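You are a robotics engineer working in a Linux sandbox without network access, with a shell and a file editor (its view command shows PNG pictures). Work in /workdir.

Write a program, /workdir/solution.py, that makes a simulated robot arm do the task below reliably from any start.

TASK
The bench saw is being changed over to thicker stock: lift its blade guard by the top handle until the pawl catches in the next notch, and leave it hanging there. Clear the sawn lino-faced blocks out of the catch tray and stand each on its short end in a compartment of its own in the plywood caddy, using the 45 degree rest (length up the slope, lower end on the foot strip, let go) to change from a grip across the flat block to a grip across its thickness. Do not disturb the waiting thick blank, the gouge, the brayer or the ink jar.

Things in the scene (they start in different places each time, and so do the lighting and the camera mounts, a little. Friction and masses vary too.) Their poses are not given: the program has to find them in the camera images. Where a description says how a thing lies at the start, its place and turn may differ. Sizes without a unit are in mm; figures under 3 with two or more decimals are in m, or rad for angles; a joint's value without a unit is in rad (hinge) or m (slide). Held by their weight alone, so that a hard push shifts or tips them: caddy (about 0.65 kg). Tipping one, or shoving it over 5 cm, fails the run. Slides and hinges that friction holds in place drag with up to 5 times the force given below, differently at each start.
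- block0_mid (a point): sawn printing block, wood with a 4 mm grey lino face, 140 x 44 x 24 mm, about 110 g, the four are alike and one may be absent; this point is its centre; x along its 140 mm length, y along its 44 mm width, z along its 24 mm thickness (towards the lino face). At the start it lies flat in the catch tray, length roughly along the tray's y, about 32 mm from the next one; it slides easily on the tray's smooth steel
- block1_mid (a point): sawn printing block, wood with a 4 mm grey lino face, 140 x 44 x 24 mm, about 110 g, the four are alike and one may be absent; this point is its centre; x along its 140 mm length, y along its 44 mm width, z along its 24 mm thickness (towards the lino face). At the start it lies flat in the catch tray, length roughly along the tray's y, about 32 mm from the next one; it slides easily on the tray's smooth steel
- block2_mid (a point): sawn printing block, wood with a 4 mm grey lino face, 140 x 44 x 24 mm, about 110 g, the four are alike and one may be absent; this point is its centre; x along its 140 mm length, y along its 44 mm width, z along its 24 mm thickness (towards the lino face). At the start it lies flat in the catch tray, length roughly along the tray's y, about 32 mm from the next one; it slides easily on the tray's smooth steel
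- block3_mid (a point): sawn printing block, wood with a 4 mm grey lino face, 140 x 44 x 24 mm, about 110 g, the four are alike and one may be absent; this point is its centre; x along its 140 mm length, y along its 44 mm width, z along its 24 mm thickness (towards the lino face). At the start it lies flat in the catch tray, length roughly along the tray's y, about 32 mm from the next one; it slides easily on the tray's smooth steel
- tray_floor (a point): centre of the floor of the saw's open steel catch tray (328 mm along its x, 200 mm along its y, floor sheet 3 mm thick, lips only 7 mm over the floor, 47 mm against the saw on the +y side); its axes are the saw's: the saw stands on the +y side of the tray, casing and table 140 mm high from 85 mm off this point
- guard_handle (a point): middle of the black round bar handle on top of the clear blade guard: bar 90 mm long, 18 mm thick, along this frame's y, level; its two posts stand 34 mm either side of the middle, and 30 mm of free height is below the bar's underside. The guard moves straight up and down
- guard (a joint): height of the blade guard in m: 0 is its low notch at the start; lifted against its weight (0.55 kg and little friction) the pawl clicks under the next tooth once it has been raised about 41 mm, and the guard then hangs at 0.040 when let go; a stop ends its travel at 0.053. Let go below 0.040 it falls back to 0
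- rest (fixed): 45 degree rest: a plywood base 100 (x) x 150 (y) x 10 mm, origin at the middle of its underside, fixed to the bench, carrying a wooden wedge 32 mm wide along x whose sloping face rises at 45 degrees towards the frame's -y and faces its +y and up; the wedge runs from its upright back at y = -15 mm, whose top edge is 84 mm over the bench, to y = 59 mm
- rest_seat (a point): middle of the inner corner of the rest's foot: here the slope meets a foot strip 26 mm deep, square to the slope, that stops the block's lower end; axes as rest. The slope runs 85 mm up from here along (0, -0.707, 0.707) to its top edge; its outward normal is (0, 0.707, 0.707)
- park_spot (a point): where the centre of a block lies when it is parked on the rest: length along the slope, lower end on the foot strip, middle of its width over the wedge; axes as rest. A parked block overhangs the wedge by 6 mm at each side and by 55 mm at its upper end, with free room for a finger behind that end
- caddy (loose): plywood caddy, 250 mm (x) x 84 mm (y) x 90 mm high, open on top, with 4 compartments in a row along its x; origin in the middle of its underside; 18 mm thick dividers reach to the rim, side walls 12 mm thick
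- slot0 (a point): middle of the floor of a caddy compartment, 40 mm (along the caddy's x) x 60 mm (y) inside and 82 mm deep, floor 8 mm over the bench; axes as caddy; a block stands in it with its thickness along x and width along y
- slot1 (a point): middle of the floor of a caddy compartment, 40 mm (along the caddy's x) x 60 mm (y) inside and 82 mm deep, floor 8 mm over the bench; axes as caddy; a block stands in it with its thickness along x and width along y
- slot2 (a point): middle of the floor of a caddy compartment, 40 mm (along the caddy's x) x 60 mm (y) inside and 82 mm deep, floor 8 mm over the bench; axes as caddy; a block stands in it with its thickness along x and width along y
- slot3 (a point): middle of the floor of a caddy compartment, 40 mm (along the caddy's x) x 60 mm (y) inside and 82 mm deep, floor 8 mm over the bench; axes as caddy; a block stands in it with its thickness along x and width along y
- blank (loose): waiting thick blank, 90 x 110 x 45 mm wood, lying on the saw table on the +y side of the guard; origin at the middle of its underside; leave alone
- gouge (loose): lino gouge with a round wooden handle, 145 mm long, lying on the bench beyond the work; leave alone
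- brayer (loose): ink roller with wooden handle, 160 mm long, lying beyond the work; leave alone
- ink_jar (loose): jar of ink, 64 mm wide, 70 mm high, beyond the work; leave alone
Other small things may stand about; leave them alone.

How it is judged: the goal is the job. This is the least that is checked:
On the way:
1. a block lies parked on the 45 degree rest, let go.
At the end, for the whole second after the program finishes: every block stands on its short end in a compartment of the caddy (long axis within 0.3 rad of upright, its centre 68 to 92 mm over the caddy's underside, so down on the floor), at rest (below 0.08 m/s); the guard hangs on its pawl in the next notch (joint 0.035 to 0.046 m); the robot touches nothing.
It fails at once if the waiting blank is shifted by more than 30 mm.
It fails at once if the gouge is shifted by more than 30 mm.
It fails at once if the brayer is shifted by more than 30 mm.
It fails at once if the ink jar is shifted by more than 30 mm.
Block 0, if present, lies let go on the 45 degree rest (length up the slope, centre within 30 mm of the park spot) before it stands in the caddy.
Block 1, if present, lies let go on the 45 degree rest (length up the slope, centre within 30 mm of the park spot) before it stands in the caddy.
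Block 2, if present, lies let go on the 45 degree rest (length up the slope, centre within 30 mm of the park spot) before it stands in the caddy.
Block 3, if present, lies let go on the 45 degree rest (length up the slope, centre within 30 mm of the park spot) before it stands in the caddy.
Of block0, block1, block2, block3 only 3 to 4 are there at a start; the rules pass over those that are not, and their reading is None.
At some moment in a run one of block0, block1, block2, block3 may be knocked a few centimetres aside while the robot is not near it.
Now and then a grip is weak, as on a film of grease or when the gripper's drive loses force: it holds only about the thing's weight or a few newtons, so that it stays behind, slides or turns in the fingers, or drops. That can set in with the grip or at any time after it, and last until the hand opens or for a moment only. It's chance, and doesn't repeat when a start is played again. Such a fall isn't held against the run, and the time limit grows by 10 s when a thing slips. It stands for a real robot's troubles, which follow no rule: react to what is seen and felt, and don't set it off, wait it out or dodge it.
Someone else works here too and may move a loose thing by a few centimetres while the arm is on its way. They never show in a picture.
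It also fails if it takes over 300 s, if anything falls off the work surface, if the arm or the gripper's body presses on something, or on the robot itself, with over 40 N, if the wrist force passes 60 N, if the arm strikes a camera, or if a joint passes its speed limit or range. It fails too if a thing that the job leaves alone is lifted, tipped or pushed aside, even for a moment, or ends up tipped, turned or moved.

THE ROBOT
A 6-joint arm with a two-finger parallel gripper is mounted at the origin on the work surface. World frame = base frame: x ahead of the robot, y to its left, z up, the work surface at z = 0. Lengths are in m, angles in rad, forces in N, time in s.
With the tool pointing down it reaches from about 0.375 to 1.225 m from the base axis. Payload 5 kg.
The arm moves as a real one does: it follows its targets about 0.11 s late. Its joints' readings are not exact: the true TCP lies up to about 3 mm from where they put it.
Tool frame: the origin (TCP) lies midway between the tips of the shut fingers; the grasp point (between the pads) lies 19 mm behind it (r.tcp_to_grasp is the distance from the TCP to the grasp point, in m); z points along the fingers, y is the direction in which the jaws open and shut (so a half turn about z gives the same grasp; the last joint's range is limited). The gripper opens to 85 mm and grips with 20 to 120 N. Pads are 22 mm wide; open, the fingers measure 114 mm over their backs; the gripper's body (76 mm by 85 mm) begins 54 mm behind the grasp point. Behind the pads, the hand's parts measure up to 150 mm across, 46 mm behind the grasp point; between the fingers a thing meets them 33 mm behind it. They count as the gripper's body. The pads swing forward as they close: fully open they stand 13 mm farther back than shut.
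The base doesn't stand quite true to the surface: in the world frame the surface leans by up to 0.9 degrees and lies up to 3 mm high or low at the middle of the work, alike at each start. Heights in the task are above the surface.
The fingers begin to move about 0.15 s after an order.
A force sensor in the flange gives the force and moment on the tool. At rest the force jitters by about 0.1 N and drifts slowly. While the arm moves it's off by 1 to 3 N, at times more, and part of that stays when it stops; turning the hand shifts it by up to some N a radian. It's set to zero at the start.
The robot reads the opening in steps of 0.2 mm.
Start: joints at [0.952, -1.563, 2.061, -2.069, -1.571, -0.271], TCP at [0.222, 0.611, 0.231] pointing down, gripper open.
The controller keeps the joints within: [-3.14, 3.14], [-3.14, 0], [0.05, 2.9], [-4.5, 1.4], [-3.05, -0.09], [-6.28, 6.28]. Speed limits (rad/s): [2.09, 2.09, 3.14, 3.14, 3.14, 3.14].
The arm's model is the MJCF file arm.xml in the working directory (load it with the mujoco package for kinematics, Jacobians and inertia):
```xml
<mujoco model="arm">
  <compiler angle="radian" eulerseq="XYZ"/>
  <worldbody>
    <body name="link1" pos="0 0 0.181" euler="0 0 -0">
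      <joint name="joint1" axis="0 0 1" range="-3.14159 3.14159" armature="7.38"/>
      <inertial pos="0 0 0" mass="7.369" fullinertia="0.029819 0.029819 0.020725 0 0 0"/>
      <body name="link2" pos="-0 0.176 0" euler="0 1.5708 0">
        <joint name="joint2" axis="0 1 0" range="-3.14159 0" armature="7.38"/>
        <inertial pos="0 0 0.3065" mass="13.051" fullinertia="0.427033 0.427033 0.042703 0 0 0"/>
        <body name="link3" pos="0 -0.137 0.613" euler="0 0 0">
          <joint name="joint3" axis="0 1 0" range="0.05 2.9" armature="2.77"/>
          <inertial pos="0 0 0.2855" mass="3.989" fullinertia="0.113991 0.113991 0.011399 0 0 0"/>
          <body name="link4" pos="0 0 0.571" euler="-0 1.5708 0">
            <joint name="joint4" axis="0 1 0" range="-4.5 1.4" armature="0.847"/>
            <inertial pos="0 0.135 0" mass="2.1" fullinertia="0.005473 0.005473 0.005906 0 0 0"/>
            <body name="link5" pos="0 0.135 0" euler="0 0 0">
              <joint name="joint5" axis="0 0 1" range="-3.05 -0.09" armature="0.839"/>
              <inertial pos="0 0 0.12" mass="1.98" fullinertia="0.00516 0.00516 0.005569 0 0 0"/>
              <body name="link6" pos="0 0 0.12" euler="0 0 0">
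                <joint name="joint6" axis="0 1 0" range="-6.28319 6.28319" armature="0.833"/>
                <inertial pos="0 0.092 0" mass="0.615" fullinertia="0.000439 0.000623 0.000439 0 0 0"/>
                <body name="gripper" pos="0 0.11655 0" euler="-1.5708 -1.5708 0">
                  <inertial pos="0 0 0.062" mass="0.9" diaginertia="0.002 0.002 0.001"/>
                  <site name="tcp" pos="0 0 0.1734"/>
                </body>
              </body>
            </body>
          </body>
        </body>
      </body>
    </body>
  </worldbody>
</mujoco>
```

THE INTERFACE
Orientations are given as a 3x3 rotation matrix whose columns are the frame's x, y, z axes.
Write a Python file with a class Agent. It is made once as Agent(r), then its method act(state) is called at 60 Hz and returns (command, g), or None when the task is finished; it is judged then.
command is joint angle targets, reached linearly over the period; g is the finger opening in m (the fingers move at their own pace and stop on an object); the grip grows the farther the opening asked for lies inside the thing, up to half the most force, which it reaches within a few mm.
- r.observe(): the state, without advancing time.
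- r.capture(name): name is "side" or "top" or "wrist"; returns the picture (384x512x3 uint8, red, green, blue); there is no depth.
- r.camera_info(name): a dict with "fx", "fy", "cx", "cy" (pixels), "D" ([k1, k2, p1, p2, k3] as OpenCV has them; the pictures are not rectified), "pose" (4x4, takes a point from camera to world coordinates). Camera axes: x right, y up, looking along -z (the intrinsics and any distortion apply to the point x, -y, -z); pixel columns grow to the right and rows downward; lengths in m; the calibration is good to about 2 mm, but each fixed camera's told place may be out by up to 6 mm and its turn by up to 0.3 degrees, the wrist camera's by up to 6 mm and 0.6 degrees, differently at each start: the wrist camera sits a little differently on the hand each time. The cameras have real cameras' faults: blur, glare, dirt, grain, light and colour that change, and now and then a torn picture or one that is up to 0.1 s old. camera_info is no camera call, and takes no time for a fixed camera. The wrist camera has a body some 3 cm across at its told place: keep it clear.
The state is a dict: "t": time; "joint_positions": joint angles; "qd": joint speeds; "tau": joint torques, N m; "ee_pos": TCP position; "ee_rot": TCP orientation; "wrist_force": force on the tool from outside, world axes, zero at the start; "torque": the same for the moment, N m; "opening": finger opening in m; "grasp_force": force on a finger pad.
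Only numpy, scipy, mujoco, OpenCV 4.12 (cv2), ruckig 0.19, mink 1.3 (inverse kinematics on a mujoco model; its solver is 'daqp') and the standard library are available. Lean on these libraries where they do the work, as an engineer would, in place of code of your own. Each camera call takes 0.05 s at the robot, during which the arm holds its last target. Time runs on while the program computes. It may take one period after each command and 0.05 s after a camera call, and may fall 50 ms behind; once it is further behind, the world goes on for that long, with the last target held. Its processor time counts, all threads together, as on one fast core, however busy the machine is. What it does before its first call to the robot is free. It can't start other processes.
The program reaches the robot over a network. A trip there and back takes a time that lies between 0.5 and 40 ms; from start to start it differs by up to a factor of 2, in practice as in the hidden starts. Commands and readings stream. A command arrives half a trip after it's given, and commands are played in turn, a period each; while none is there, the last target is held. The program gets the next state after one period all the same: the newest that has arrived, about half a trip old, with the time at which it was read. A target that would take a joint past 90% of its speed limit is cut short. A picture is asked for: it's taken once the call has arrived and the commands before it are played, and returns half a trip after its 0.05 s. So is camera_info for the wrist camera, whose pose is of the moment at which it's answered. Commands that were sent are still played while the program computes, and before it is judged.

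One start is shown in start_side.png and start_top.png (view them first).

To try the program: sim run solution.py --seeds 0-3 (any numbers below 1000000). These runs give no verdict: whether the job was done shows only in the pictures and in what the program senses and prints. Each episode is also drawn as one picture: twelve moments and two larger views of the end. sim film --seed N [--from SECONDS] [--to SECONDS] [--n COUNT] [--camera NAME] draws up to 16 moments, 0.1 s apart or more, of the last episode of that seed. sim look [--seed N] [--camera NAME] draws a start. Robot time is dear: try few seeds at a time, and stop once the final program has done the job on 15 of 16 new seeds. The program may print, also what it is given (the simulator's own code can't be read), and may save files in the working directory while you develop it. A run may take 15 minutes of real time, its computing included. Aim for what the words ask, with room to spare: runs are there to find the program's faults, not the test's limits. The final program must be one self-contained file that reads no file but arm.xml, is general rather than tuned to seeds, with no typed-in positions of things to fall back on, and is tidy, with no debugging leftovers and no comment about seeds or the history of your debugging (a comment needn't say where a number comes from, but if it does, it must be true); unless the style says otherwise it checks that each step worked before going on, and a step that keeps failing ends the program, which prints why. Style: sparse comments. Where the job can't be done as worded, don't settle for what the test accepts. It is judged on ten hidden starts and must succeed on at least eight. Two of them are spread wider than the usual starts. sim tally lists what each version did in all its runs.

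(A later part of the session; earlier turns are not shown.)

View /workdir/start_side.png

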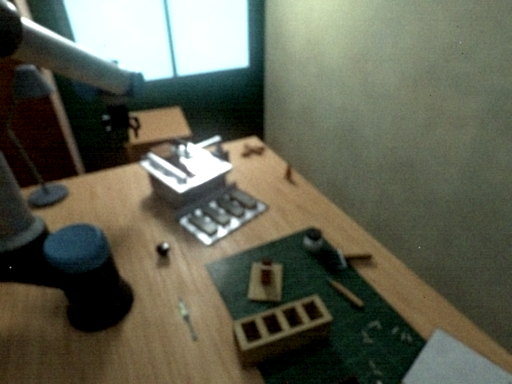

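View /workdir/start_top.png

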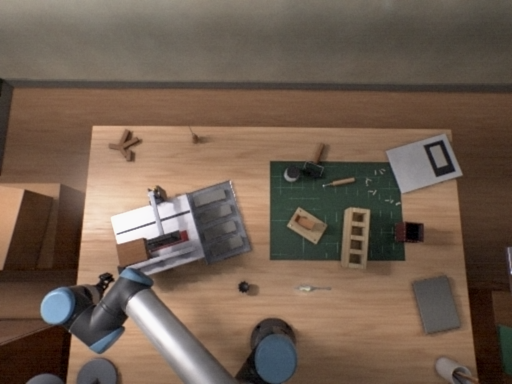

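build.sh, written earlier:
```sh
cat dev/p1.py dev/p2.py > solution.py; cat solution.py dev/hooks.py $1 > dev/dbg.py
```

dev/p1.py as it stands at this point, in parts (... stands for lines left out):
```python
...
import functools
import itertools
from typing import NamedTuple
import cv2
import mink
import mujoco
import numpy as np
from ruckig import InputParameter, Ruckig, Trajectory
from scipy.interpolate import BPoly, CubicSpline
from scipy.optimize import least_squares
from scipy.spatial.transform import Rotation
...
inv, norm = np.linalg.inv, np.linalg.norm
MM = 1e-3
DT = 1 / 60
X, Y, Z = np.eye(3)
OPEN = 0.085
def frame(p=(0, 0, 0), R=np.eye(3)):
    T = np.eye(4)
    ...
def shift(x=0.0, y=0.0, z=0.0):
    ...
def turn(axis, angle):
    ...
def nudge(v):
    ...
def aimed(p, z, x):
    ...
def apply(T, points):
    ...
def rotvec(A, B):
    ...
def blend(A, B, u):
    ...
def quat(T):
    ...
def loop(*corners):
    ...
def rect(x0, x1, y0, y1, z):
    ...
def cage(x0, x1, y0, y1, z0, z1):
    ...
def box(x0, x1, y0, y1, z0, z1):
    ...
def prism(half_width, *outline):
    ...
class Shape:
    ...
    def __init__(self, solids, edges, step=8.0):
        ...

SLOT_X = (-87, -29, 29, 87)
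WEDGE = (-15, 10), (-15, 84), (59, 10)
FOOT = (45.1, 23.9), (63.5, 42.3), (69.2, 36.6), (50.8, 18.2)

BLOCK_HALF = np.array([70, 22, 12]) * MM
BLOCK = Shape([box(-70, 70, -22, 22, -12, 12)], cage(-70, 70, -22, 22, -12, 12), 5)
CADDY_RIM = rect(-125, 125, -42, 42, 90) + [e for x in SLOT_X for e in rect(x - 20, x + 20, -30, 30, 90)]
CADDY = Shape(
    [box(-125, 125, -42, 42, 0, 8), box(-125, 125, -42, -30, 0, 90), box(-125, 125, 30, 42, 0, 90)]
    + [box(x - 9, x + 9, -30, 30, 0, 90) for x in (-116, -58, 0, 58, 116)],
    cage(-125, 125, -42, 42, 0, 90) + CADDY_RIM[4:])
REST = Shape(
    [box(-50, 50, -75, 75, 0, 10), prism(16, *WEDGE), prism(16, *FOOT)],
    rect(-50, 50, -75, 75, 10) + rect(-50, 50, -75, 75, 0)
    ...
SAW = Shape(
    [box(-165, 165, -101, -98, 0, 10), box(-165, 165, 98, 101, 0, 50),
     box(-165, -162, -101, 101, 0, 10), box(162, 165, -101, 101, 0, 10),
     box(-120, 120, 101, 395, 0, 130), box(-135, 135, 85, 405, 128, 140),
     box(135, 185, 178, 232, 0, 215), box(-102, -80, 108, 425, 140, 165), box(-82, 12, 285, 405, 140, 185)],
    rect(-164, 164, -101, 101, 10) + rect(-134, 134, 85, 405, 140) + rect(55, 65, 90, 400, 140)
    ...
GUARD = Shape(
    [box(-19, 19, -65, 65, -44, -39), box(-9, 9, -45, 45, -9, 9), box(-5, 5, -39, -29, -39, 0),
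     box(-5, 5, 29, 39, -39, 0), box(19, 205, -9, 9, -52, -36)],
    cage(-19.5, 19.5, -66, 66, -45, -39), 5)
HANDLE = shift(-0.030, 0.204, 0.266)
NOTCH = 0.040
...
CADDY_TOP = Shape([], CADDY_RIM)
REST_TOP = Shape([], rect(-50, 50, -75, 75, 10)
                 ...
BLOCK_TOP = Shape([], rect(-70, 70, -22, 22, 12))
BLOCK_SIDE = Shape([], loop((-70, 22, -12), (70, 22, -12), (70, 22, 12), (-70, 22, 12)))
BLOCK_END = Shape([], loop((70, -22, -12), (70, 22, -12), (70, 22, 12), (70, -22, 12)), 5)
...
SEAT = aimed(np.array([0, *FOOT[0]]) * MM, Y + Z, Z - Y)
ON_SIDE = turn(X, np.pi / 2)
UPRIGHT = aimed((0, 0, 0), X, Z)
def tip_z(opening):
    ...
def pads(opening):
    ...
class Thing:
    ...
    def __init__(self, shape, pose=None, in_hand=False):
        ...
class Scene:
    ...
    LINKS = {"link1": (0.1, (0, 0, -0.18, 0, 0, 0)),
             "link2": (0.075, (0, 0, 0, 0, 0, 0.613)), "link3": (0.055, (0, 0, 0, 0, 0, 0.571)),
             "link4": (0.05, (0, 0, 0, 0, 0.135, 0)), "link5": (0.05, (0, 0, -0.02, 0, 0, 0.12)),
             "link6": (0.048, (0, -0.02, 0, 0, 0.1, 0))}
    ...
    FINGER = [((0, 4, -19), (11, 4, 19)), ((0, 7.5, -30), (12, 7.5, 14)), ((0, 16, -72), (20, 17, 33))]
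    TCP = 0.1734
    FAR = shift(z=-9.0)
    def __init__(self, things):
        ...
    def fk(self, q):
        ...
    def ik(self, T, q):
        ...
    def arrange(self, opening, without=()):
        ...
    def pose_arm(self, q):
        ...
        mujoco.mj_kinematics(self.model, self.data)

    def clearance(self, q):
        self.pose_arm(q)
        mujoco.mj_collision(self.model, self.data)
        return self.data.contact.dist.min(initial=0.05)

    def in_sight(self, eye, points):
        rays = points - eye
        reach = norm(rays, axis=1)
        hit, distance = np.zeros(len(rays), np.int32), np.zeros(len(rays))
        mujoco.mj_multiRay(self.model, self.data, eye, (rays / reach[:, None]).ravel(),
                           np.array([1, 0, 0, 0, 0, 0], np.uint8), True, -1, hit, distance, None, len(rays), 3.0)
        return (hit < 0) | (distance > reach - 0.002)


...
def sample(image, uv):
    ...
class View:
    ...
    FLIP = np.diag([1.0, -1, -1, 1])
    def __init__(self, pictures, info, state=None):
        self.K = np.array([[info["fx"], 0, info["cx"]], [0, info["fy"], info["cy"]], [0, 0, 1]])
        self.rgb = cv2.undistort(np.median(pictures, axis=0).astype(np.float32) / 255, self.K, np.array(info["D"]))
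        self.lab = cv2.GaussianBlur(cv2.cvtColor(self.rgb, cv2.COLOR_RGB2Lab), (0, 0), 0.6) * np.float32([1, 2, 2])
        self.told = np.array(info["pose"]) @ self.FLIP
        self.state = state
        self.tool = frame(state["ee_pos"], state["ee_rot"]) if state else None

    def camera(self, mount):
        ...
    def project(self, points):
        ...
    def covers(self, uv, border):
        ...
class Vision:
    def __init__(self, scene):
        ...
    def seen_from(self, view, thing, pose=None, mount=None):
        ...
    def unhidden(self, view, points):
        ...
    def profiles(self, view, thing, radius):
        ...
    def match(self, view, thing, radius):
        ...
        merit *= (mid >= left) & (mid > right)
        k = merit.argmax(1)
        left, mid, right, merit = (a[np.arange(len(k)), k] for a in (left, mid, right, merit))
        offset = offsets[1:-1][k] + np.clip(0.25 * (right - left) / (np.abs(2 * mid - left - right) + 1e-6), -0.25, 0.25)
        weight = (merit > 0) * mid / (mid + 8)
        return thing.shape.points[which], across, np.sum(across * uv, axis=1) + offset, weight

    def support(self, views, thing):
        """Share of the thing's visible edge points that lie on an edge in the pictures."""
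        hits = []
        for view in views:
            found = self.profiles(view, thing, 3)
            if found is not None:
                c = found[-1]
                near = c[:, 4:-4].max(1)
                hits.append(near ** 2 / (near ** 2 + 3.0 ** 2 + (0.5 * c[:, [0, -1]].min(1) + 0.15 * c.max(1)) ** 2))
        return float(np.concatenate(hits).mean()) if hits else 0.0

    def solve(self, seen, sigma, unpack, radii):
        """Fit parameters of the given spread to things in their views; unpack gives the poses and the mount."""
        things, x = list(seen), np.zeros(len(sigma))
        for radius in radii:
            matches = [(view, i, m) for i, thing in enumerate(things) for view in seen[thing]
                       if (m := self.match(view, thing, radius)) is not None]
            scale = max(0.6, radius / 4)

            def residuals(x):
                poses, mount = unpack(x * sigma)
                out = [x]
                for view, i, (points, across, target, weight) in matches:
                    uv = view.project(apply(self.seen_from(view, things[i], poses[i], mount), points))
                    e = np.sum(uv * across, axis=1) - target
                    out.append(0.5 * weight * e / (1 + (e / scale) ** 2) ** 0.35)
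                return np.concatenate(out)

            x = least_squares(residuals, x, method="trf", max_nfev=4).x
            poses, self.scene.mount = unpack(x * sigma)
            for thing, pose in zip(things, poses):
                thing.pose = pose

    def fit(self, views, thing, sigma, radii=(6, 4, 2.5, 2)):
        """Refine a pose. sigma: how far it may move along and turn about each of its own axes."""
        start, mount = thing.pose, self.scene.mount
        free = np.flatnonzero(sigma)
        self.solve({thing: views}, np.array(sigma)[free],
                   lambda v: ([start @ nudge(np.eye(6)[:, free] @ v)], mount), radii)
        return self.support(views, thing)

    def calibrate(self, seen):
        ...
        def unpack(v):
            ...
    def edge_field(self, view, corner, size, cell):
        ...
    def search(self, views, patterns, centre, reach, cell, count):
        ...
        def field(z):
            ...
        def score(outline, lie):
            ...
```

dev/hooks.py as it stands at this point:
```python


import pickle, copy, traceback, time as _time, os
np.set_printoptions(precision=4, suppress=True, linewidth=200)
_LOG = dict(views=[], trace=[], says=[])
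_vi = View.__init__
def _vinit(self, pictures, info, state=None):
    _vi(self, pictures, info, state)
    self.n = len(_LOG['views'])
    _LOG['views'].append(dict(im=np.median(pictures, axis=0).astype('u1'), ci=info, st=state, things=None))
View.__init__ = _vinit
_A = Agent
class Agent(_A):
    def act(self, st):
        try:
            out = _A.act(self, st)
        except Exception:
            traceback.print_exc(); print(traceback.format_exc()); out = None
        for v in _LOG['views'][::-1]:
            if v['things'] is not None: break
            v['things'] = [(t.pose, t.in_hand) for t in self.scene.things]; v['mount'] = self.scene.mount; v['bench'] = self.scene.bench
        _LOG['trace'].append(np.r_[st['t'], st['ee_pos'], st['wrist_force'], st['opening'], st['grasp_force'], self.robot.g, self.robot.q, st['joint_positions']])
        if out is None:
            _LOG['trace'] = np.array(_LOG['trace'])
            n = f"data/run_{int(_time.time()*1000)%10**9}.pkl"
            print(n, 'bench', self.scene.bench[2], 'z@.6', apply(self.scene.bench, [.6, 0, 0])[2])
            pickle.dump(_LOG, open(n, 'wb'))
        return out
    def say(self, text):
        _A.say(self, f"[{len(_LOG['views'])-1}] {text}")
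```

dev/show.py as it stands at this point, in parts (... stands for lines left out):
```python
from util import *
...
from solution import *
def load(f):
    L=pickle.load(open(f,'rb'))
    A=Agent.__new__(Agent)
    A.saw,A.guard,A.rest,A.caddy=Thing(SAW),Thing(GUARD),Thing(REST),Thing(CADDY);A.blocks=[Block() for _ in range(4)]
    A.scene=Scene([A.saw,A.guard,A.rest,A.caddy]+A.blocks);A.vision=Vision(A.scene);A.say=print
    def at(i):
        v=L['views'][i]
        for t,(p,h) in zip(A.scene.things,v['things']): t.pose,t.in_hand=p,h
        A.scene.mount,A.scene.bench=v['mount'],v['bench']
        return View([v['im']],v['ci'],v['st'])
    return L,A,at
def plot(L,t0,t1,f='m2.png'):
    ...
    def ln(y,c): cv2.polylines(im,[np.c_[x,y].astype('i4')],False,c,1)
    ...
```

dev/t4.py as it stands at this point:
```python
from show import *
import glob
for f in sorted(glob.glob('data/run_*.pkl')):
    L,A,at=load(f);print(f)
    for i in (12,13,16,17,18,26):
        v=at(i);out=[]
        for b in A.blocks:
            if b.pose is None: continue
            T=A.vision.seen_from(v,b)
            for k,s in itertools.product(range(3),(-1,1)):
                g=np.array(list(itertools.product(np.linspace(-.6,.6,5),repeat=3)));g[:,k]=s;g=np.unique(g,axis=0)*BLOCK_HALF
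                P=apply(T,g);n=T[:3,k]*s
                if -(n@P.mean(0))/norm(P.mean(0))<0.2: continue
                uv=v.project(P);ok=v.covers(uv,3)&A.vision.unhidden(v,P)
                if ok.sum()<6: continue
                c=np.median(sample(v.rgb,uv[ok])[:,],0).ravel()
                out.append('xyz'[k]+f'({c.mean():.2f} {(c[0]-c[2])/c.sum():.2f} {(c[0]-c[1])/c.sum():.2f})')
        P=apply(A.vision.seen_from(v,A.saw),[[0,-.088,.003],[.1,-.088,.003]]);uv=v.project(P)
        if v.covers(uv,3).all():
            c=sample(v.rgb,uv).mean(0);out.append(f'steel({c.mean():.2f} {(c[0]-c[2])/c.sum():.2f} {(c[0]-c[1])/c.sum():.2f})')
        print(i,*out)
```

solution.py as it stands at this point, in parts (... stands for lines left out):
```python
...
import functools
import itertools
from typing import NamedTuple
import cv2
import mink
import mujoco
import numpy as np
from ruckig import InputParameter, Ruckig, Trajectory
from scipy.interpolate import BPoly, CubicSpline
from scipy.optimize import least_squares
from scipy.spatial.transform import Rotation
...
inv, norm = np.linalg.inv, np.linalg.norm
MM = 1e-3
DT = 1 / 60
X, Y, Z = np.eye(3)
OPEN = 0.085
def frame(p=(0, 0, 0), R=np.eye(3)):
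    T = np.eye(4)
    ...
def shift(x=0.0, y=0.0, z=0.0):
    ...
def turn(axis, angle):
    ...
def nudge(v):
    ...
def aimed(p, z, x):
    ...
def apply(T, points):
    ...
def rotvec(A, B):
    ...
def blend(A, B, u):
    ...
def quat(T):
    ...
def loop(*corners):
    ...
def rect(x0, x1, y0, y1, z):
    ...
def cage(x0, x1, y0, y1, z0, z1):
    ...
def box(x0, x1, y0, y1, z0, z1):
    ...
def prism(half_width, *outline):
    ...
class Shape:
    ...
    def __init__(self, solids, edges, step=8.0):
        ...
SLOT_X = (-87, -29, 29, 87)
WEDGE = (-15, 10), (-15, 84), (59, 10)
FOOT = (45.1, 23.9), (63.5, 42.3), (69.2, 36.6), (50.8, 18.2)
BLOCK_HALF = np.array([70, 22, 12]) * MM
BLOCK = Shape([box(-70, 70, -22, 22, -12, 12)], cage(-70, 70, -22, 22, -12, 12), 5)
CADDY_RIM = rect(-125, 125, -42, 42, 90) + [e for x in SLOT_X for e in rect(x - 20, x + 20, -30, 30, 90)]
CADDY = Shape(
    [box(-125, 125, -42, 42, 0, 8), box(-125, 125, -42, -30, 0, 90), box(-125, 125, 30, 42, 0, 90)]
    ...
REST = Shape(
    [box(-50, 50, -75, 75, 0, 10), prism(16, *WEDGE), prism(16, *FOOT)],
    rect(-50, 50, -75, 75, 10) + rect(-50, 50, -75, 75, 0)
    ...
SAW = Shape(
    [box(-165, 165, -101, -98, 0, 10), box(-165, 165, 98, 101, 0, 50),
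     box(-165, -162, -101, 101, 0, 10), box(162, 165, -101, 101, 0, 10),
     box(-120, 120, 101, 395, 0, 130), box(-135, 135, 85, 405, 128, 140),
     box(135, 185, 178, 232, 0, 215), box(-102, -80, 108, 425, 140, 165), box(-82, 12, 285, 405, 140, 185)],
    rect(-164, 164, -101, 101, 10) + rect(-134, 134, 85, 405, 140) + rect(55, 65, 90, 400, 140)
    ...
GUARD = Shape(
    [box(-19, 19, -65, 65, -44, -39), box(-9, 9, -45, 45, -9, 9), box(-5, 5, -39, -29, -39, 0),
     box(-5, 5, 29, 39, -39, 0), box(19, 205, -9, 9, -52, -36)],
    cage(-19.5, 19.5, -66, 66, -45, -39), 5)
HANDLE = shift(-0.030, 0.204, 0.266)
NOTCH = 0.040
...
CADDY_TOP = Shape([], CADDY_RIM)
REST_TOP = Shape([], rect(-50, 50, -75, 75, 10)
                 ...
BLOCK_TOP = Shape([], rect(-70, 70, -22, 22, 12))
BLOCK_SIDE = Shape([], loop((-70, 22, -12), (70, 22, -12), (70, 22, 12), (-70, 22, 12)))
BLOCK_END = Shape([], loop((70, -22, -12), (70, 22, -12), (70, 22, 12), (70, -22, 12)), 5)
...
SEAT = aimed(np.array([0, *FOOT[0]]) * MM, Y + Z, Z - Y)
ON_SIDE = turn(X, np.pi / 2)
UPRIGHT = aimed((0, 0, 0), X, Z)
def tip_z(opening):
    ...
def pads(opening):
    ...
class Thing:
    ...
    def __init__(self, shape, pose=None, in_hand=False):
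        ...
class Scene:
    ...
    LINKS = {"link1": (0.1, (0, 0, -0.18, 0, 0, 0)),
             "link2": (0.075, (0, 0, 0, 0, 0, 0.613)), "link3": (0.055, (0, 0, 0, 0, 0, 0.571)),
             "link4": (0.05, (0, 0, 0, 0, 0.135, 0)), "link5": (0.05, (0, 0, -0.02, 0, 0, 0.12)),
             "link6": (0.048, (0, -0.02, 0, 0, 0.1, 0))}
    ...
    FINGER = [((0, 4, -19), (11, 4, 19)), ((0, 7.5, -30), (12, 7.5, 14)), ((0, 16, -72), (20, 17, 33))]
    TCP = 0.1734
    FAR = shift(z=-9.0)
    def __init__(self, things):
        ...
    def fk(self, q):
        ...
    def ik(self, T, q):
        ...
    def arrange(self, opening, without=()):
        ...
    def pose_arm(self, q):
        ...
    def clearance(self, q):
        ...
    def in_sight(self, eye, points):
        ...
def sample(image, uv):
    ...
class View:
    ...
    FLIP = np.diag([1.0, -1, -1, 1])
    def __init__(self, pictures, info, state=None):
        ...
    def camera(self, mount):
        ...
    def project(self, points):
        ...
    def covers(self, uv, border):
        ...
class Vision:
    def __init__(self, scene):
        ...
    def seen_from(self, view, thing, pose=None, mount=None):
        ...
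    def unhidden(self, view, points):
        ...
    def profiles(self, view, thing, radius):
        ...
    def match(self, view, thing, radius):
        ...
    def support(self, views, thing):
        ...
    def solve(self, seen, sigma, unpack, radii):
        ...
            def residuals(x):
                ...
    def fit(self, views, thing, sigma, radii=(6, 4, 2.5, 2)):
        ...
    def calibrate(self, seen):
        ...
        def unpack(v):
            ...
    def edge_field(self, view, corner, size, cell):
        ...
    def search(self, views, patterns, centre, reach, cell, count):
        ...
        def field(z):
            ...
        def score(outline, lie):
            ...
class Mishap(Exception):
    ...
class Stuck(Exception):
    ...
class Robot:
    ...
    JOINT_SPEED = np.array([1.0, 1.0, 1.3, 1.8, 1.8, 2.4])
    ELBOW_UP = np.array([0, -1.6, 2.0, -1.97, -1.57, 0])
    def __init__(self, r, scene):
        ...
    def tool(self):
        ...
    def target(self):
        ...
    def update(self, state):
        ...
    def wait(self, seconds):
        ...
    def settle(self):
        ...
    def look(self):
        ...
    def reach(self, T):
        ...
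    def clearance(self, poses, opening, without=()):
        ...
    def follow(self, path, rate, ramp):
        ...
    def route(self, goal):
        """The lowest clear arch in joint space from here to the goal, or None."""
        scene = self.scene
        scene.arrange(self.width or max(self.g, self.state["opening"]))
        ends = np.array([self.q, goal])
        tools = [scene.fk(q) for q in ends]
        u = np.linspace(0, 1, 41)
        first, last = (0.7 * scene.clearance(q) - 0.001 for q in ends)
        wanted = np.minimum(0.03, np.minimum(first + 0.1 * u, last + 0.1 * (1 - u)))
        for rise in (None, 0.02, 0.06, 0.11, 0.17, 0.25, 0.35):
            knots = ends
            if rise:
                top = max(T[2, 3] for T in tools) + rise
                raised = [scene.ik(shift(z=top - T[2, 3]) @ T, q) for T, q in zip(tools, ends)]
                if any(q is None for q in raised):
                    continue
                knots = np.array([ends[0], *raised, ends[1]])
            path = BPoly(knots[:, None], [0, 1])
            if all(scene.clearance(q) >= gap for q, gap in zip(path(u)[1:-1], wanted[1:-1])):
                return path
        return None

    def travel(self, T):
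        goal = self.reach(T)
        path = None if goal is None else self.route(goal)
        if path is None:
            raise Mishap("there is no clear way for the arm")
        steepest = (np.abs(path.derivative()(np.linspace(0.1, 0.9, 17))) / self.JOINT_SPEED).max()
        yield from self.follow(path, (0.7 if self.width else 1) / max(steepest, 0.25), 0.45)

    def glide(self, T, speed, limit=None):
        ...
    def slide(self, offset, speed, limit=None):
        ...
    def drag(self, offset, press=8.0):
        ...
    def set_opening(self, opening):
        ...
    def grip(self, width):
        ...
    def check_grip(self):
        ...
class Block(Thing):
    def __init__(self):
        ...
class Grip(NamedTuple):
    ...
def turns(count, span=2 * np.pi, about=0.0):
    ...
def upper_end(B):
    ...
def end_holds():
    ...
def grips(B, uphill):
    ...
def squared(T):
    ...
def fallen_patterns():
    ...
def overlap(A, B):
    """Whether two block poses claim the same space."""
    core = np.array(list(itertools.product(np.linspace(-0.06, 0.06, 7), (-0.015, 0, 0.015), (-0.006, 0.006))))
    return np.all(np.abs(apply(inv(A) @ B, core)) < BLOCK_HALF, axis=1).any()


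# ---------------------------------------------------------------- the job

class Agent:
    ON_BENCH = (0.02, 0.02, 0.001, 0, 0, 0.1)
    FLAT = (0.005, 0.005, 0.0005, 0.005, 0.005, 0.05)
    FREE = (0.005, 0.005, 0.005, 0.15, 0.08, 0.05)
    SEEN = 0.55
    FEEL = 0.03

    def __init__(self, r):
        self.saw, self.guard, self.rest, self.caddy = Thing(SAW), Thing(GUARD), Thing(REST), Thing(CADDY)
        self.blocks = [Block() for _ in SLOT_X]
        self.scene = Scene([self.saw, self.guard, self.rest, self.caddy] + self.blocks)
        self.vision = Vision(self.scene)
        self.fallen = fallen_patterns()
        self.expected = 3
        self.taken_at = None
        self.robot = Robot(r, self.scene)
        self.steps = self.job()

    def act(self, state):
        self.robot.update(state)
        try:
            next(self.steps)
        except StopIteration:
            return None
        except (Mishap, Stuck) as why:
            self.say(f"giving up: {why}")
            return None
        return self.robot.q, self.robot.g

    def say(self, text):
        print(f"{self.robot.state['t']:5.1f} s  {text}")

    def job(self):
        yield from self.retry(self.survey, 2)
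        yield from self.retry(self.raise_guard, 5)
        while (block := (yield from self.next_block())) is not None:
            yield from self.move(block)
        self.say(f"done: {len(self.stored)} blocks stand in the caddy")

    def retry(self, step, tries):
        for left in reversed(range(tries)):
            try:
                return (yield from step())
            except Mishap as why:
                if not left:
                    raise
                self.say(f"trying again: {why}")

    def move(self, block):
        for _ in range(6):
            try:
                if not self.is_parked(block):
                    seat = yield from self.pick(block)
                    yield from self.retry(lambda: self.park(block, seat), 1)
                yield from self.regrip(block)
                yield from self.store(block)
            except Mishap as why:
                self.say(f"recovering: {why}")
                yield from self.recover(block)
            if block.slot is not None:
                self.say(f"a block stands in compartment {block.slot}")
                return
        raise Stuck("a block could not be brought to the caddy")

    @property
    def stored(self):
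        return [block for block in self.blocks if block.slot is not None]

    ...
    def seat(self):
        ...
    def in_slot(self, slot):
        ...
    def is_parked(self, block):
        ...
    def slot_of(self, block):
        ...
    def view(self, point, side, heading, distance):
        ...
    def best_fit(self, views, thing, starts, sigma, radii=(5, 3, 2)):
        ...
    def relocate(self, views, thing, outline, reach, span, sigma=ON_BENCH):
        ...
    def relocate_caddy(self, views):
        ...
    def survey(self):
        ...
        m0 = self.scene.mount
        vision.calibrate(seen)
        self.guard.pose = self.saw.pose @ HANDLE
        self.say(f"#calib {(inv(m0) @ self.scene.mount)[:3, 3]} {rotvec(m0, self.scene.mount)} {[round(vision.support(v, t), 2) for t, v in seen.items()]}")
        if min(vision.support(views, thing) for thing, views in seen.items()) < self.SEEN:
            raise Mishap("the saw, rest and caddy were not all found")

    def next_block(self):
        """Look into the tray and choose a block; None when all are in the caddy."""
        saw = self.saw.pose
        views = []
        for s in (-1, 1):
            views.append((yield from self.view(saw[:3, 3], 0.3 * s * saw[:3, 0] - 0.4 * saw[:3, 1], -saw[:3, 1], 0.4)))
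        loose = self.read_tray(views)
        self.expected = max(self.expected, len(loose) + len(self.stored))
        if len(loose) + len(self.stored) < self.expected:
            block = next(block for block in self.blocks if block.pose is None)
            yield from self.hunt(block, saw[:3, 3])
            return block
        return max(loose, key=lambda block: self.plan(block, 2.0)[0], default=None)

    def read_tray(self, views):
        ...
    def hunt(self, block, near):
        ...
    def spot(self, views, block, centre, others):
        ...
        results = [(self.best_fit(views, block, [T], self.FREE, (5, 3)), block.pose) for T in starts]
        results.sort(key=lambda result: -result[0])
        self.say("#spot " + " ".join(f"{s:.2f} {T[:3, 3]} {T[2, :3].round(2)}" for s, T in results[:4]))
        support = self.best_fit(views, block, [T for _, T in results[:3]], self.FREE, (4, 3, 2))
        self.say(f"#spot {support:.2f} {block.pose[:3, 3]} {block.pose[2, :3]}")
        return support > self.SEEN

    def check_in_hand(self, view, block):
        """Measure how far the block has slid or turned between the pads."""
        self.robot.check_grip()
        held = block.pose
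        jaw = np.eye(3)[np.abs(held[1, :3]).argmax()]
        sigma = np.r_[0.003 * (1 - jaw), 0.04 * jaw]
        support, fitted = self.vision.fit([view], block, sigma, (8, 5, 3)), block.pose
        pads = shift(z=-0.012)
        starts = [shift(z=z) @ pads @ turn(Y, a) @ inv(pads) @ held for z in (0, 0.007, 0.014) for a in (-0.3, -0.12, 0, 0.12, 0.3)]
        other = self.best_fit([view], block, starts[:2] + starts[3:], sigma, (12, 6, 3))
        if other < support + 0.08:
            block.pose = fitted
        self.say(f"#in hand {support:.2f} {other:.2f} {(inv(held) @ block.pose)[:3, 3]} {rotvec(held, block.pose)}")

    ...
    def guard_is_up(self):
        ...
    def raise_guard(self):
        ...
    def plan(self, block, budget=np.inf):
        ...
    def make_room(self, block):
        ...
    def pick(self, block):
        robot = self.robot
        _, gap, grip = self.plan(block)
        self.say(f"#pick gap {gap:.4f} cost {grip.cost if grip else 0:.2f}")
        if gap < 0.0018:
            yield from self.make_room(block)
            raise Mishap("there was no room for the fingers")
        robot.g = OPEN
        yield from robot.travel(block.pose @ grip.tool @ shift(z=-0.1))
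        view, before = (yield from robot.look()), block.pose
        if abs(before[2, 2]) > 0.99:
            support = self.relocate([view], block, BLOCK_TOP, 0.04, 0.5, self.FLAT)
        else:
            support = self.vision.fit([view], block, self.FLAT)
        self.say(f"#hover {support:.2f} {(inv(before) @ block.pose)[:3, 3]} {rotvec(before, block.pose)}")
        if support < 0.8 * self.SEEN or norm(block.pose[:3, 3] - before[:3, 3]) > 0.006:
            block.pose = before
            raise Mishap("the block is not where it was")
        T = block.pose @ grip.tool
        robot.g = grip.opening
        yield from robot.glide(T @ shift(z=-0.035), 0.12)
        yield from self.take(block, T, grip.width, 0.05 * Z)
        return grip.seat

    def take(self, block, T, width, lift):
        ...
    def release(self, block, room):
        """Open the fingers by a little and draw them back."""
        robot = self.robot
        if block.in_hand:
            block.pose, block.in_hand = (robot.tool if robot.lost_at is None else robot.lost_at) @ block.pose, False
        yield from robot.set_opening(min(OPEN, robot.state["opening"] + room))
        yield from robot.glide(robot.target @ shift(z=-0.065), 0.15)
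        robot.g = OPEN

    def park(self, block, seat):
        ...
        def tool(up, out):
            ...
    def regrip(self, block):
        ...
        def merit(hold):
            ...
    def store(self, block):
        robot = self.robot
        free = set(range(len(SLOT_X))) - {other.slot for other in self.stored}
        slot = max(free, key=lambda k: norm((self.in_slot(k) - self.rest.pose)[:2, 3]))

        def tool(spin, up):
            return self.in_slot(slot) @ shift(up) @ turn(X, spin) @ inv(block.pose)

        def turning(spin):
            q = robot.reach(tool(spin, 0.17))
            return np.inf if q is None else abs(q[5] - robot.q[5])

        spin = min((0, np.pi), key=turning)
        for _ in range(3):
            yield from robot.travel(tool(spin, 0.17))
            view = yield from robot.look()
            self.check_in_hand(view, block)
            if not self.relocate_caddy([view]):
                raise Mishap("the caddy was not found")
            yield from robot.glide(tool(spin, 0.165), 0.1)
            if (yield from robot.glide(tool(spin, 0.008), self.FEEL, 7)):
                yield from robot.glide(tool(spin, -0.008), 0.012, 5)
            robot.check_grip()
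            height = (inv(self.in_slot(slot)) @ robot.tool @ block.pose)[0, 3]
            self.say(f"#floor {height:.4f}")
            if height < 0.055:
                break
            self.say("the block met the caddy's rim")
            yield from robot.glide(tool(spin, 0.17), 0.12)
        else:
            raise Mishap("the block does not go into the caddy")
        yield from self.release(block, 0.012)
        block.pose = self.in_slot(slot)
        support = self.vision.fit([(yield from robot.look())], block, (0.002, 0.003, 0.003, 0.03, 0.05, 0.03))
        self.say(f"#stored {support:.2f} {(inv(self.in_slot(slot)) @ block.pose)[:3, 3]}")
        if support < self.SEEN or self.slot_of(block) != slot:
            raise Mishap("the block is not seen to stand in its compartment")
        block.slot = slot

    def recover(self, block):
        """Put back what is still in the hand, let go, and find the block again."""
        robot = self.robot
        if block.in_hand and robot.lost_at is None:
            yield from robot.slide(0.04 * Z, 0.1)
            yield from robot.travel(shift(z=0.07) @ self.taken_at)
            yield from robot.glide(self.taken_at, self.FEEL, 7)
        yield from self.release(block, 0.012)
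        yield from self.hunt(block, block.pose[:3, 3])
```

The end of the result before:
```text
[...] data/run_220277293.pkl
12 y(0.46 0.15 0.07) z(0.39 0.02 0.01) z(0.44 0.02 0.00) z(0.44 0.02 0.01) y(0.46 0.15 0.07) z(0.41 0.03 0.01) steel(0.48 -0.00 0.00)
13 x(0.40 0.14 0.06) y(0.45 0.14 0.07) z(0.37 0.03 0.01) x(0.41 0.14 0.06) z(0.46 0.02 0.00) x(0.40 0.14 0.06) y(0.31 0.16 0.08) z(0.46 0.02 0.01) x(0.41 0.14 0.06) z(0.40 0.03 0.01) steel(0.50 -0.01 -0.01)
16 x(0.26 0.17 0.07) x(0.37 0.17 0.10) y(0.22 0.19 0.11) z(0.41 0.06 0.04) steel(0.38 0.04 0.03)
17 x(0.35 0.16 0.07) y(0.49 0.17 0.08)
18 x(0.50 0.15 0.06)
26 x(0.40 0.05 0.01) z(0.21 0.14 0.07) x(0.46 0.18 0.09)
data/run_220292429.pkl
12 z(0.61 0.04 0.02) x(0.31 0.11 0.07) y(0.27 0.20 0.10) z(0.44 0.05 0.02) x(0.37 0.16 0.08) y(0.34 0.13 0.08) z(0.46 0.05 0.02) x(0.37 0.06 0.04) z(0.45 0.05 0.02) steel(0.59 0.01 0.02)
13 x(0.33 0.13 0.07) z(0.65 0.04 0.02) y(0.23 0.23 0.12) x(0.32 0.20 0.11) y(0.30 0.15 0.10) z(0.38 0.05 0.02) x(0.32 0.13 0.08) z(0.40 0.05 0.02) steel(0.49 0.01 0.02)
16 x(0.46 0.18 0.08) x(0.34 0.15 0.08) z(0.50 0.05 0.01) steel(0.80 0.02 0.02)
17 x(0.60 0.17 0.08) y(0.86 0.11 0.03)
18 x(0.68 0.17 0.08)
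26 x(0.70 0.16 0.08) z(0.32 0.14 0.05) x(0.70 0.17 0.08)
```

```bash
cd /workdir; cat > dev/ed.py <<'E'
class Ed:
    def __init__(s,f): s.f=f;s.s=open(f).read()
    def rep(s,a,b):
        assert s.s.count(a)==1,(s.s.count(a),a)
        s.s=s.s.replace(a,b)
    def cut(s,a,b,new):
        i=s.s.index(a);j=s.s.index(b,i) if b else len(s.s)
        s.s=s.s[:i]+new+s.s[j:]
    def save(s): open(s.f,'w').write(s.s)
E
python3 - <<'E'
import sys;sys.path.insert(0,'dev')
from ed import Ed
e=Ed('dev/p1.py')
e.rep('''    def in_sight(self''','''    def gap_to(self, block):
        """Distance from a block to the nearest other thing or the bench; negative where they intersect."""
        m, d = self.model, self.data
        self.arrange(OPEN)
        self.pose_arm(d.qpos)
        own = m.body(f"thing{self.things.index(block)}")
        others = np.flatnonzero((m.body_mocapid[m.geom_bodyid] >= 0) & (m.geom_bodyid != own.id))
        height = apply(inv(self.bench) @ block.pose, BLOCK.solids[0])[:, 2].min()
        return min(height, *(mujoco.mj_geomDistance(m, d, own.geomadr[0], g, 0.02, None) for g in others))

    def in_sight(self''')
e.rep('''        self.told = np''','''        self.rough = np.sqrt(sum(cv2.Sobel(self.lab, -1, *d, scale=0.25) ** 2 for d in ((1, 0), (0, 1))).sum(2))
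        self.told = np''')
e.cut('    def support(','    def solve(','''    def support(self, views, thing):
        """Share of the thing's visible edge points that lie on an edge in the pictures."""
        hits = [np.zeros(10)]
        for view in views:
            found = self.profiles(view, thing, 4)
            if found is not None:
                c = found[-1]
                near = c[:, 6:-6].max(1)
                hits.append(near ** 2 / (near ** 2 + (1.0 + 0.6 * np.quantile(c, 0.3, axis=1) + 0.2 * c.max(1)) ** 2))
        return float(np.concatenate(hits).mean())

    def likeness(self, views, block):
        """How far a block's visible faces are plain, with wooden sides and a wooden or grey broad face."""
        points, normals = BLOCK_FACES
        sides, broad = [np.full(3, 0.5)], [np.full(3, 0.5)]
        for view in views:
            T = self.seen_from(view, block)
            at = apply(T, points)
            uv = view.project(at)
            keep = view.covers(uv, 4) & (np.sum(normals @ T[:3, :3].T * at, axis=1) < -0.2 * norm(at, axis=1))
            if keep.any():
                keep[keep] = self.unhidden(view, at[keep])
            if not keep.any():
                continue
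            red, green, blue = sample(view.rgb, uv[keep]).T
            total = red + green + blue + 1e-3
            warmth = (red - blue) / total
            natural = (red > green - 0.01 * total) & (red < green + 0.16 * total)
            wood = natural & (warmth > np.interp(total, (2.0, 2.85), (0.085, 0.01)))
            plain = 1 / (1 + (sample(view.rough, uv[keep])[:, 0] / 10) ** 4)
            is_broad = normals[keep, 2] != 0
            sides.append((wood * (0.5 + 0.5 * plain))[~is_broad])
            broad.append((natural * plain)[is_broad])
        return float(np.concatenate(sides).mean() * np.concatenate(broad).mean())

''')
e.rep('''CADDY_RIM =''','''BLOCK_FACES = np.array([(np.where(axis, axis, inset) * BLOCK_HALF, axis) for axis in (X, Y, Z, -X, -Y, -Z)
                        for inset in itertools.product(np.linspace(-0.9, 0.9, 9), (-0.6, 0, 0.6), (-0.3, 0.3))]).swapaxes(0, 1)
CADDY_RIM =''')
e.save()
e=Ed('dev/p2.py')
e.rep('''        path = None if goal is None else self.route(goal)
''','''        path = None if goal is None else self.route(goal)
''')
e.rep('''        wanted = np.minimum''','''        if last < 0.001:
            return None
        wanted = np.minimum''')
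e.cut('    def job(self)','    def retry','''    def job(self):
        yield from self.retry(self.survey, 2)
        yield from self.retry(self.raise_guard, 5)
        block, mishaps = None, 0
        while True:
            block = block or (yield from self.next_block())
            if block is None:
                break
            try:
                yield from self.move(block)
                block = None
            except Mishap as why:
                mishaps += 1
                if mishaps > 8:
                    raise
                self.say(f"recovering: {why}")
                block = yield from self.recover(block)
        self.say(f"done: {len(self.stored)} blocks stand in the caddy")

''')
e.cut('    def move(self','    @property\n    def stored','''    def move(self, block):
        if block.slot is None:
            if not self.is_parked(block):
                seat = yield from self.pick(block)
                yield from self.park(block, seat)
            yield from self.regrip(block)
            yield from self.store(block)
        self.say(f"a block stands in compartment {block.slot}")

''')
e.rep('''        self.taken_at = None
''','''        self.taken_at = None
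        self.last_seen = None
''')
e.cut('    def next_block','    def check_in_hand','''    def judge(self, views, block):
        """How well a block at its pose agrees with the pictures, and with resting on something."""
        gap = self.scene.gap_to(block)
        return (self.vision.support(views, block) * np.sqrt(self.vision.likeness(views, block))
                * np.interp(gap, (-0.008, -0.003, 0.005, 0.012), (0, 1, 1, 0)))

    def rank(self, views, block, starts, sigma, radii):
        """Fit a block from each start: (score, pose), best first."""
        results = []
        for block.pose in starts:
            self.vision.fit(views, block, sigma, radii)
            results.append((self.judge(views, block), block.pose))
        block.pose = None
        return sorted(results, key=lambda result: -result[0])

    def next_block(self):
        """Look into the tray and choose a block; None when all are in the caddy."""
        saw = self.saw.pose
        self.robot.g = OPEN
        views = []
        for s in (-1, 1):
            views.append((yield from self.view(saw[:3, 3], 0.3 * s * saw[:3, 0] - 0.4 * saw[:3, 1], -saw[:3, 1], 0.4)))
        loose = self.read_tray(views)
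        self.expected = max(self.expected, len(loose) + len(self.stored))
        if len(loose) + len(self.stored) < self.expected:
            return (yield from self.hunt(next(block for block in self.blocks if block.pose is None), saw[:3, 3]))
        for budget in (2.0, np.inf):
            plans = {block: self.plan(block, budget) for block in loose}
            block = max(loose, key=lambda block: plans[block][0], default=None)
            if block is None or plans[block][1] > self.TIGHT:
                break
        return block

    def read_tray(self, views):
        """Place the blocks that lie flat in the tray and return them."""
        spare = [block for block in self.blocks if block.slot is None]
        if not spare:
            return []
        for block in spare:
            block.pose = None
        lies = [T @ shift(z=0.015) for T in turns(60, np.pi)]
        starts = self.vision.search(views, [(BLOCK_TOP, lies)], self.saw.pose[:3, 3], 0.17, 0.002, 20)
        starts = [T for T in starts if np.all(np.abs((inv(self.saw.pose) @ T)[:2, 3]) < (0.15, 0.08))]
        found = []
        for score, T in self.rank(views, spare[0], starts, self.FLAT, (3, 2)):
            if not any(overlap(T, other) for other in found):
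                self.say(f"#cand {score:.2f} {(inv(self.saw.pose) @ T)[:3, 3]} {rotvec(self.saw.pose, T)}")
                if score > self.LIKELY:
                    found.append(T)
        for block, block.pose in zip(spare, found):
            pass
        return spare[:len(found)]

    def hunt(self, block, near):
        """Search around a point for a block that has gone astray."""
        self.robot.g = OPEN
        for offset in (0 * X, -0.2 * Y, 0.2 * Y, 0.18 * X, -0.15 * X):
            block.pose = None
            centre = np.r_[(near + offset)[:2], 0.03]
            views = []
            for side in (0.4 * X - 0.25 * Y, -0.25 * X - 0.25 * Y, 0.2 * Y):
                views.append((yield from self.view(centre, side, -Y, 0.44)))
            if norm(centre[:2] - self.caddy.pose[:2, 3]) < 0.2:
                self.relocate_caddy(views)
            if self.spot(views, block, centre):
                block.slot = self.slot_of(block)
                return block
        raise Stuck("a block went astray and was not found")

    def spot(self, views, block, centre):
        starts = self.vision.search(views, self.fallen, centre, 0.16, 0.004, 6)
        starts += [self.seat @ shift(0.07, 0, 0.012), self.seat @ shift(0.07, 0, 0.022) @ ON_SIDE]
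        starts += [self.in_slot(slot) for slot in range(len(SLOT_X))]
        first = []
        for block.pose in starts:
            if norm(block.pose[:2, 3] - centre[:2]) < 0.23 and self.scene.gap_to(block) > -0.012:
                first.append((self.vision.support(views, block) * (0.1 + self.vision.likeness(views, block)), block.pose))
        starts = [T for _, T in sorted(first, key=lambda result: -result[0])[:10]]
        results = self.rank(views, block, starts, self.FREE, (6, 4, 3, 2))
        self.say("#spot " + " ".join(f"{s:.2f} {T[:3, 3]} {T[2, :3].round(2)}" for s, T in results[:4]))
        if results and results[0][0] > self.LIKELY:
            block.pose = results[0][1]
        return block.pose is not None

''')
e.rep('''    FEEL = 0.03
''','''    LIKELY = 0.45
    FEEL = 0.03
    TIGHT = 0.0018
''')
e.rep('if gap < 0.0018:','if gap < self.TIGHT:')
e.rep('''        yield from robot.glide(robot.target @ shift(z=-0.065), 0.15)
        robot.g = OPEN
''','''        yield from robot.glide(robot.target @ shift(z=-0.065), 0.15)
''')
e.rep('''            yield from robot.glide(tool(spin, 0.165), 0.1)
''','''            yield from robot.glide(tool(spin, 0.165), 0.1)
            yield from robot.glide(tool(spin, 0.115), 0.12)
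''')
e.rep('''        yield from self.release(block, 0.012)
        yield from self.hunt(block, block.pose[:3, 3])
''','''        yield from self.release(block, 0.012)
        place = inv(self.saw.pose) @ block.pose
        if np.all(np.abs(place[:3, 3]) < (0.17, 0.1, 0.04)):
            return None
        return (yield from self.hunt(block, block.pose[:3, 3]))
''')
e.save()
e=Ed('dev/hooks.py')
e.rep("things=None))","things=None))\n    P = np.array(pictures, float).mean(3); P = P / P.mean((1, 2), keepdims=True); d = np.abs(P - np.median(P, 0)).mean(2).max()\n    if d > 0.06 and state is not None: print('  tear?', self.n, round(d, 3)); _LOG['views'][-1]['raw'] = pictures")
e.rep("v['bench'] = self.scene.bench\n","v['bench'] = self.scene.bench; v['slots'] = [b.slot for b in self.blocks]\n            _new.append(v)\n        for v in _new[::-1]:\n            pickle.dump(v, _F); _F.flush()\n")
e.rep("        for v in _LOG['views'][::-1]:","        _new = []\n        for v in _LOG['views'][::-1]:")
e.cut("            n = f","        return out","            print('bench', self.scene.bench[2], 'z@.6', apply(self.scene.bench, [.6, 0, 0])[2])\n            pickle.dump(_LOG['trace'], _F); _F.flush()\n")
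e.rep("_A = Agent\n","_N = f'data/r_{int(_time.time()*1000)%10**9}.pkl'; _F = open(_N, 'wb'); print(_N)\n_A = Agent\n")
e.save()
e=Ed('dev/show.py')
e.rep("    L=pickle.load(open(f,'rb'))\n","""    F=open(f,'rb');items=[]
    try:
        while True: items.append(pickle.load(F))
    except EOFError: pass
    L=items[0] if 'run_' in f else dict(views=[i for i in items if isinstance(i,dict)],trace=items[-1])
""")
e.rep("A.say=print","A.say=print;A.fallen=fallen_patterns()")
e.rep("        A.scene.mount,A","        for b,k in zip(A.blocks,v.get('slots',[None]*4)): b.slot=k\n        A.scene.mount,A")
e.save()
E
cat > dev/drop.py <<'E'
_B = Agent
class Agent(_B):
    """Dev only: lets go of the block at a random moment of some carries."""
    _rng = np.random.default_rng(); _due = None; _held = False; _n = 0; _open = 0
    def act(self, st):
        out = _B.act(self, st)
        if out is None: return None
        held = any(b.in_hand for b in self.blocks)
        if held and not self._held:
            self._due = st['t'] + self._rng.uniform(0.7, 3.2) if self._rng.random() < PDROP else None
        self._held = held
        if held and self._due and st['t'] > self._due:
            self._due = None; self._open = 20; self._w = st['opening'] + 0.006; print(f"   FORCED DROP {st['t']:.1f}", st['ee_pos'])
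        if st['t'] > TMAX:
            pickle.dump(np.array(_LOG['trace']), _F); _F.flush(); return None
        if self._open:
            self._open -= 1
            return out[0], self._w
        return out
    def raise_guard(self):
        yield
PDROP = 0.6; TMAX = 150
E
sh dev/build.sh dev/drop.py
cat > dev/t5.py <<'E'
from show import *
import glob
for f in sorted(glob.glob('data/run_*.pkl')):
    L,A,at=load(f);print(f)
    for i in (12,28):
        vs=[at(i-1),at(i)];t=time.time()
        for b in A.blocks:
            if b.pose is not None and b.pose[2,3]>0.05:b.slot=0
        A.read_tray(vs);print(time.time()-t)
        for b in A.blocks:
            if b.pose is not None and b.slot is None: print('   ',A.vision.support(vs,b),A.vision.likeness(vs,b),A.scene.gap_to(b))
    for i in (13,16,18,26):
        v=at(i);print(i,[(round(A.vision.support([v],b),2),round(A.vision.likeness([v],b),2)) for b in A.blocks if b.pose is not None],round(A.vision.support([v],A.caddy),2))
    vs=[at(i) for i in (3,4,5)];at(12);b=A.blocks[0];b.pose=None;t=time.time();A.spot(vs,b,A.rest.pose[:3,3]);print(time.time()-t)
    vs=[at(i) for i in (1,2)];at(12);b=A.blocks[0];b.pose=None;A.spot(vs,b,A.caddy.pose[:3,3])
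E
python3 dev/t5.py
```

```text
data/run_219342574.pkl
#cand 0.66 [-0.1126  0.0028  0.0155] [-0.0007  0.0003  1.5738]
#cand 0.66 [ 0.1142 -0.0038  0.0155] [-0.0003  0.0002  1.5077]
#cand 0.62 [0.0346 0.005  0.0155] [-0.0004  0.0004  1.6105]
1.3901054859161377
    0.7023986291452127 0.8903852476867004 0.002990417762788857
    0.6967850915373188 0.896323292845915 0.0029820428950082384
    0.6798784282371289 0.8328396813984958 0.002970827667688721
#cand 0.63 [ 0.1139 -0.0037  0.0155] [-0.0003  0.0002  1.5069]
0.6092636585235596
    0.6908166649406904 0.8369125020661594 0.0029702686100095965
13 [(0.0, 0.25), (0.4, 0.74), (0.72, 0.93)] 0.0
16 [(0.66, 0.77), (0.65, 0.68), (0.75, 0.49)] 0.0
18 [(0.0, 0.25), (0.0, 0.25), (0.67, 0.47)] 0.78
26 [(0.0, 0.25), (0.7, 0.47), (0.0, 0.25)] 0.74
#spot 0.34 [ 0.5291 -0.142   0.0467] [ 0.    1.   -0.03] 0.21 [ 0.5069 -0.1261  0.0857] [ 0.71  0.71 -0.04] 0.19 [0.6152 0.0184 0.0105] [ 0.03 -0.01  1.  ] 0.10 [ 0.4796 -0.1092  0.0257] [-0.    1.    0.07]
5.997510194778442
#spot 0.50 [ 0.3012 -0.4968  0.0094] [-0.   -0.02  1.  ] 0.49 [ 0.2722 -0.27    0.0268] [ 0.1   1.   -0.02] 0.48 [ 0.2806 -0.4828  0.046 ] [-0.    1.   -0.09] 0.48 [ 0.2733 -0.4826  0.02  ] [ 0.    1.   -0.08]
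data/run_220204115.pkl
#cand 0.70 [0.1158 0.0045 0.0149] [-0.0004 -0.0002 -1.6315]
#cand 0.66 [0.0391 0.0047 0.0149] [-0.0004 -0.0002 -1.5901]
#cand 0.65 [-0.1134 -0.0003  0.0149] [-0.0004 -0.0002 -1.5398]
1.5252559185028076
    0.722333655741654 0.9336226593601649 0.0030185271705867895
    0.7104954569963099 0.8724651438693369 0.0029663245380108245
    0.6857617115432566 0.8983794165702061 0.0029562356236343817
#cand 0.64 [-0.1134 -0.0004  0.0149] [-0.0004 -0.0002 -1.5398]
#cand 0.03 [ 0.1322 -0.0328  0.0149] [ 0.0001  0.0002 -1.6173]
0.6003825664520264
    0.6823408515615896 0.8932702706299694 0.0029527933237367184
13 [(0.71, 0.93), (0.69, 0.91), (0.37, 0.44)] 0.0
16 [(0.78, 0.49), (0.0, 0.25), (0.0, 0.25)] 0.3
18 [(0.62, 0.47), (0.0, 0.25), (0.43, 0.68)] 0.79
26 [(0.43, 0.48), (0.64, 0.49), (0.0, 0.25)] 0.77
#spot 0.33 [ 0.5373 -0.4007  0.0463] [-0.01  1.   -0.04] 0.31 [ 0.5204 -0.4184  0.0485] [ 0.01  1.   -0.01] 0.19 [ 0.488  -0.3683  0.0258] [0.01 1.   0.09] 0.18 [ 0.4992 -0.3553  0.026 ] [0.   1.   0.06]
5.434931755065918
#spot 0.45 [0.6875 0.0829 0.0115] [-0.04  0.06  1.  ] 0.35 [0.5245 0.1252 0.0346] [0.   0.08 1.  ] 0.09 [0.4697 0.1029 0.0361] [-0.02 -0.    1.  ] 0.01 [ 0.6137 -0.0576  0.0687] [ 1.   -0.01  0.01]
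data/run_220277293.pkl
#cand 0.74 [-0.113   0.0056  0.0153] [-0.0005  0.0001 -1.5602]
#cand 0.74 [ 0.0408 -0.0045  0.0152] [-0.0004 -0.0001 -1.6112]
#cand 0.73 [ 0.1147 -0.0061  0.0153] [-0.0002 -0.0001 -1.5343]
#cand 0.71 [-0.0399  0.0044  0.0152] [-0.0003 -0.0001 -1.5847]
1.887613296508789
    0.7830080960970779 0.9006466866224058 0.0030250333569388135
    0.7692269072050356 0.9268353658978353 0.002971705018169799
    0.7516980354916559 0.9350955182853976 0.0030777764374385185
    0.7599575427424816 0.8662720147510883 0.0029508739070485002
#cand 0.74 [-0.113   0.0056  0.0153] [-0.0005  0.0001 -1.5602]
#cand 0.70 [-0.0399  0.0044  0.0152] [-0.0004 -0.     -1.5846]
#cand 0.05 [ 0.131  -0.0317  0.0152] [ 0.0001  0.0003 -1.5697]
1.550959825515747
    0.7816909714947622 0.9055503854346822 0.0030167861605509237
    0.753257610643183 0.8615375805208719 0.002952739344298379
13 [(0.77, 0.95), (0.75, 0.92), (0.72, 0.94), (0.74, 0.9)] 0.0
16 [(0.0, 0.25), (0.57, 0.49), (0.61, 0.73), (0.29, 0.25)] 0.0
18 [(0.0, 0.25), (0.7, 0.49), (0.0, 0.25), (0.0, 0.25)] 0.78
26 [(0.0, 0.25), (0.27, 0.36), (0.74, 0.49), (0.0, 0.25)] 0.77
#spot 0.35 [ 0.5552 -0.1533  0.0487] [0.02 1.   0.02] 0.35 [ 0.5431 -0.1675  0.0474] [-0.    1.    0.02] 0.29 [ 0.566  -0.1405  0.0485] [0.01 1.   0.02] 0.28 [ 0.5256 -0.1875  0.0472] [0.   1.   0.01]
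5.747730016708374
#spot 0.34 [ 0.3225 -0.3348  0.0751] [ 1.   -0.01  0.01] 0.19 [ 0.4378 -0.3726  0.0971] [ 0.   -0.15  0.99] 0.10 [ 0.3872 -0.3572  0.0694] [ 1.   -0.   -0.02] 0.05 [ 0.3905 -0.3448  0.0687] [1.   0.   0.01]
data/run_220292429.pkl
#cand 0.64 [-0.0377  0.0079  0.0158] [-0.0003 -0.0003 -1.5682]
#cand 0.64 [ 0.1164 -0.0105  0.0159] [ 0.0002  0.0002 -1.5436]
#cand 0.53 [-0.1141  0.0022  0.0159] [ 0.0004  0.0003 -1.5274]
#cand 0.49 [ 0.0411 -0.0089  0.0158] [ 0.     -0.0001 -1.5117]
1.8094923496246338
    0.6889459673663644 0.8739131425276951 0.0029137151332683884
    0.6800654433905806 0.8894047406415849 0.0
    0.6851808664533827 0.5889904568145269 0.0030119376620739366
    0.5500334649131917 0.7776161084263907 0.0029736544492036214
#cand 0.53 [-0.1141  0.002   0.0159] [ 0.0005  0.0003 -1.527 ]
#cand 0.52 [0.0402 0.0062 0.0158] [ 0.0002  0.0001 -1.5089]
1.1216659545898438
    0.6817408665021261 0.5951345517432725 0.003007233547044727
    0.6564511841888191 0.6183114781025254 0.002952125720962647
13 [(0.67, 0.89), (0.53, 0.75), (0.63, 0.94), (0.6, 0.83)] 0.0
16 [(0.75, 0.49), (0.0, 0.25), (0.0, 0.25), (0.57, 0.65)] 0.0
18 [(0.7, 0.48), (0.0, 0.25), (0.0, 0.25), (0.0, 0.25)] 0.78
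26 [(0.58, 0.69), (0.68, 0.49), (0.0, 0.25), (0.0, 0.25)] 0.81
#spot 0.40 [ 0.5352 -0.1564  0.0493] [-0.01  1.    0.07] 0.36 [ 0.5194 -0.1759  0.0491] [0.02 1.   0.05] 0.33 [ 0.487  -0.1185  0.0287] [-0.02  1.   -0.02] 0.33 [ 0.5458 -0.1431  0.0482] [0.02 1.   0.05]
4.6318199634552
#spot 0.46 [ 0.3203 -0.4896  0.039 ] [ 0.01 -0.06  1.  ] 0.43 [ 0.315  -0.4928  0.0123] [ 0.01 -0.15  0.99] 0.42 [ 0.3172 -0.4933  0.0257] [ 0.21 -0.14  0.97] 0.39 [ 0.3171 -0.2561  0.0177] [ 0.09 -0.2   0.98]
```

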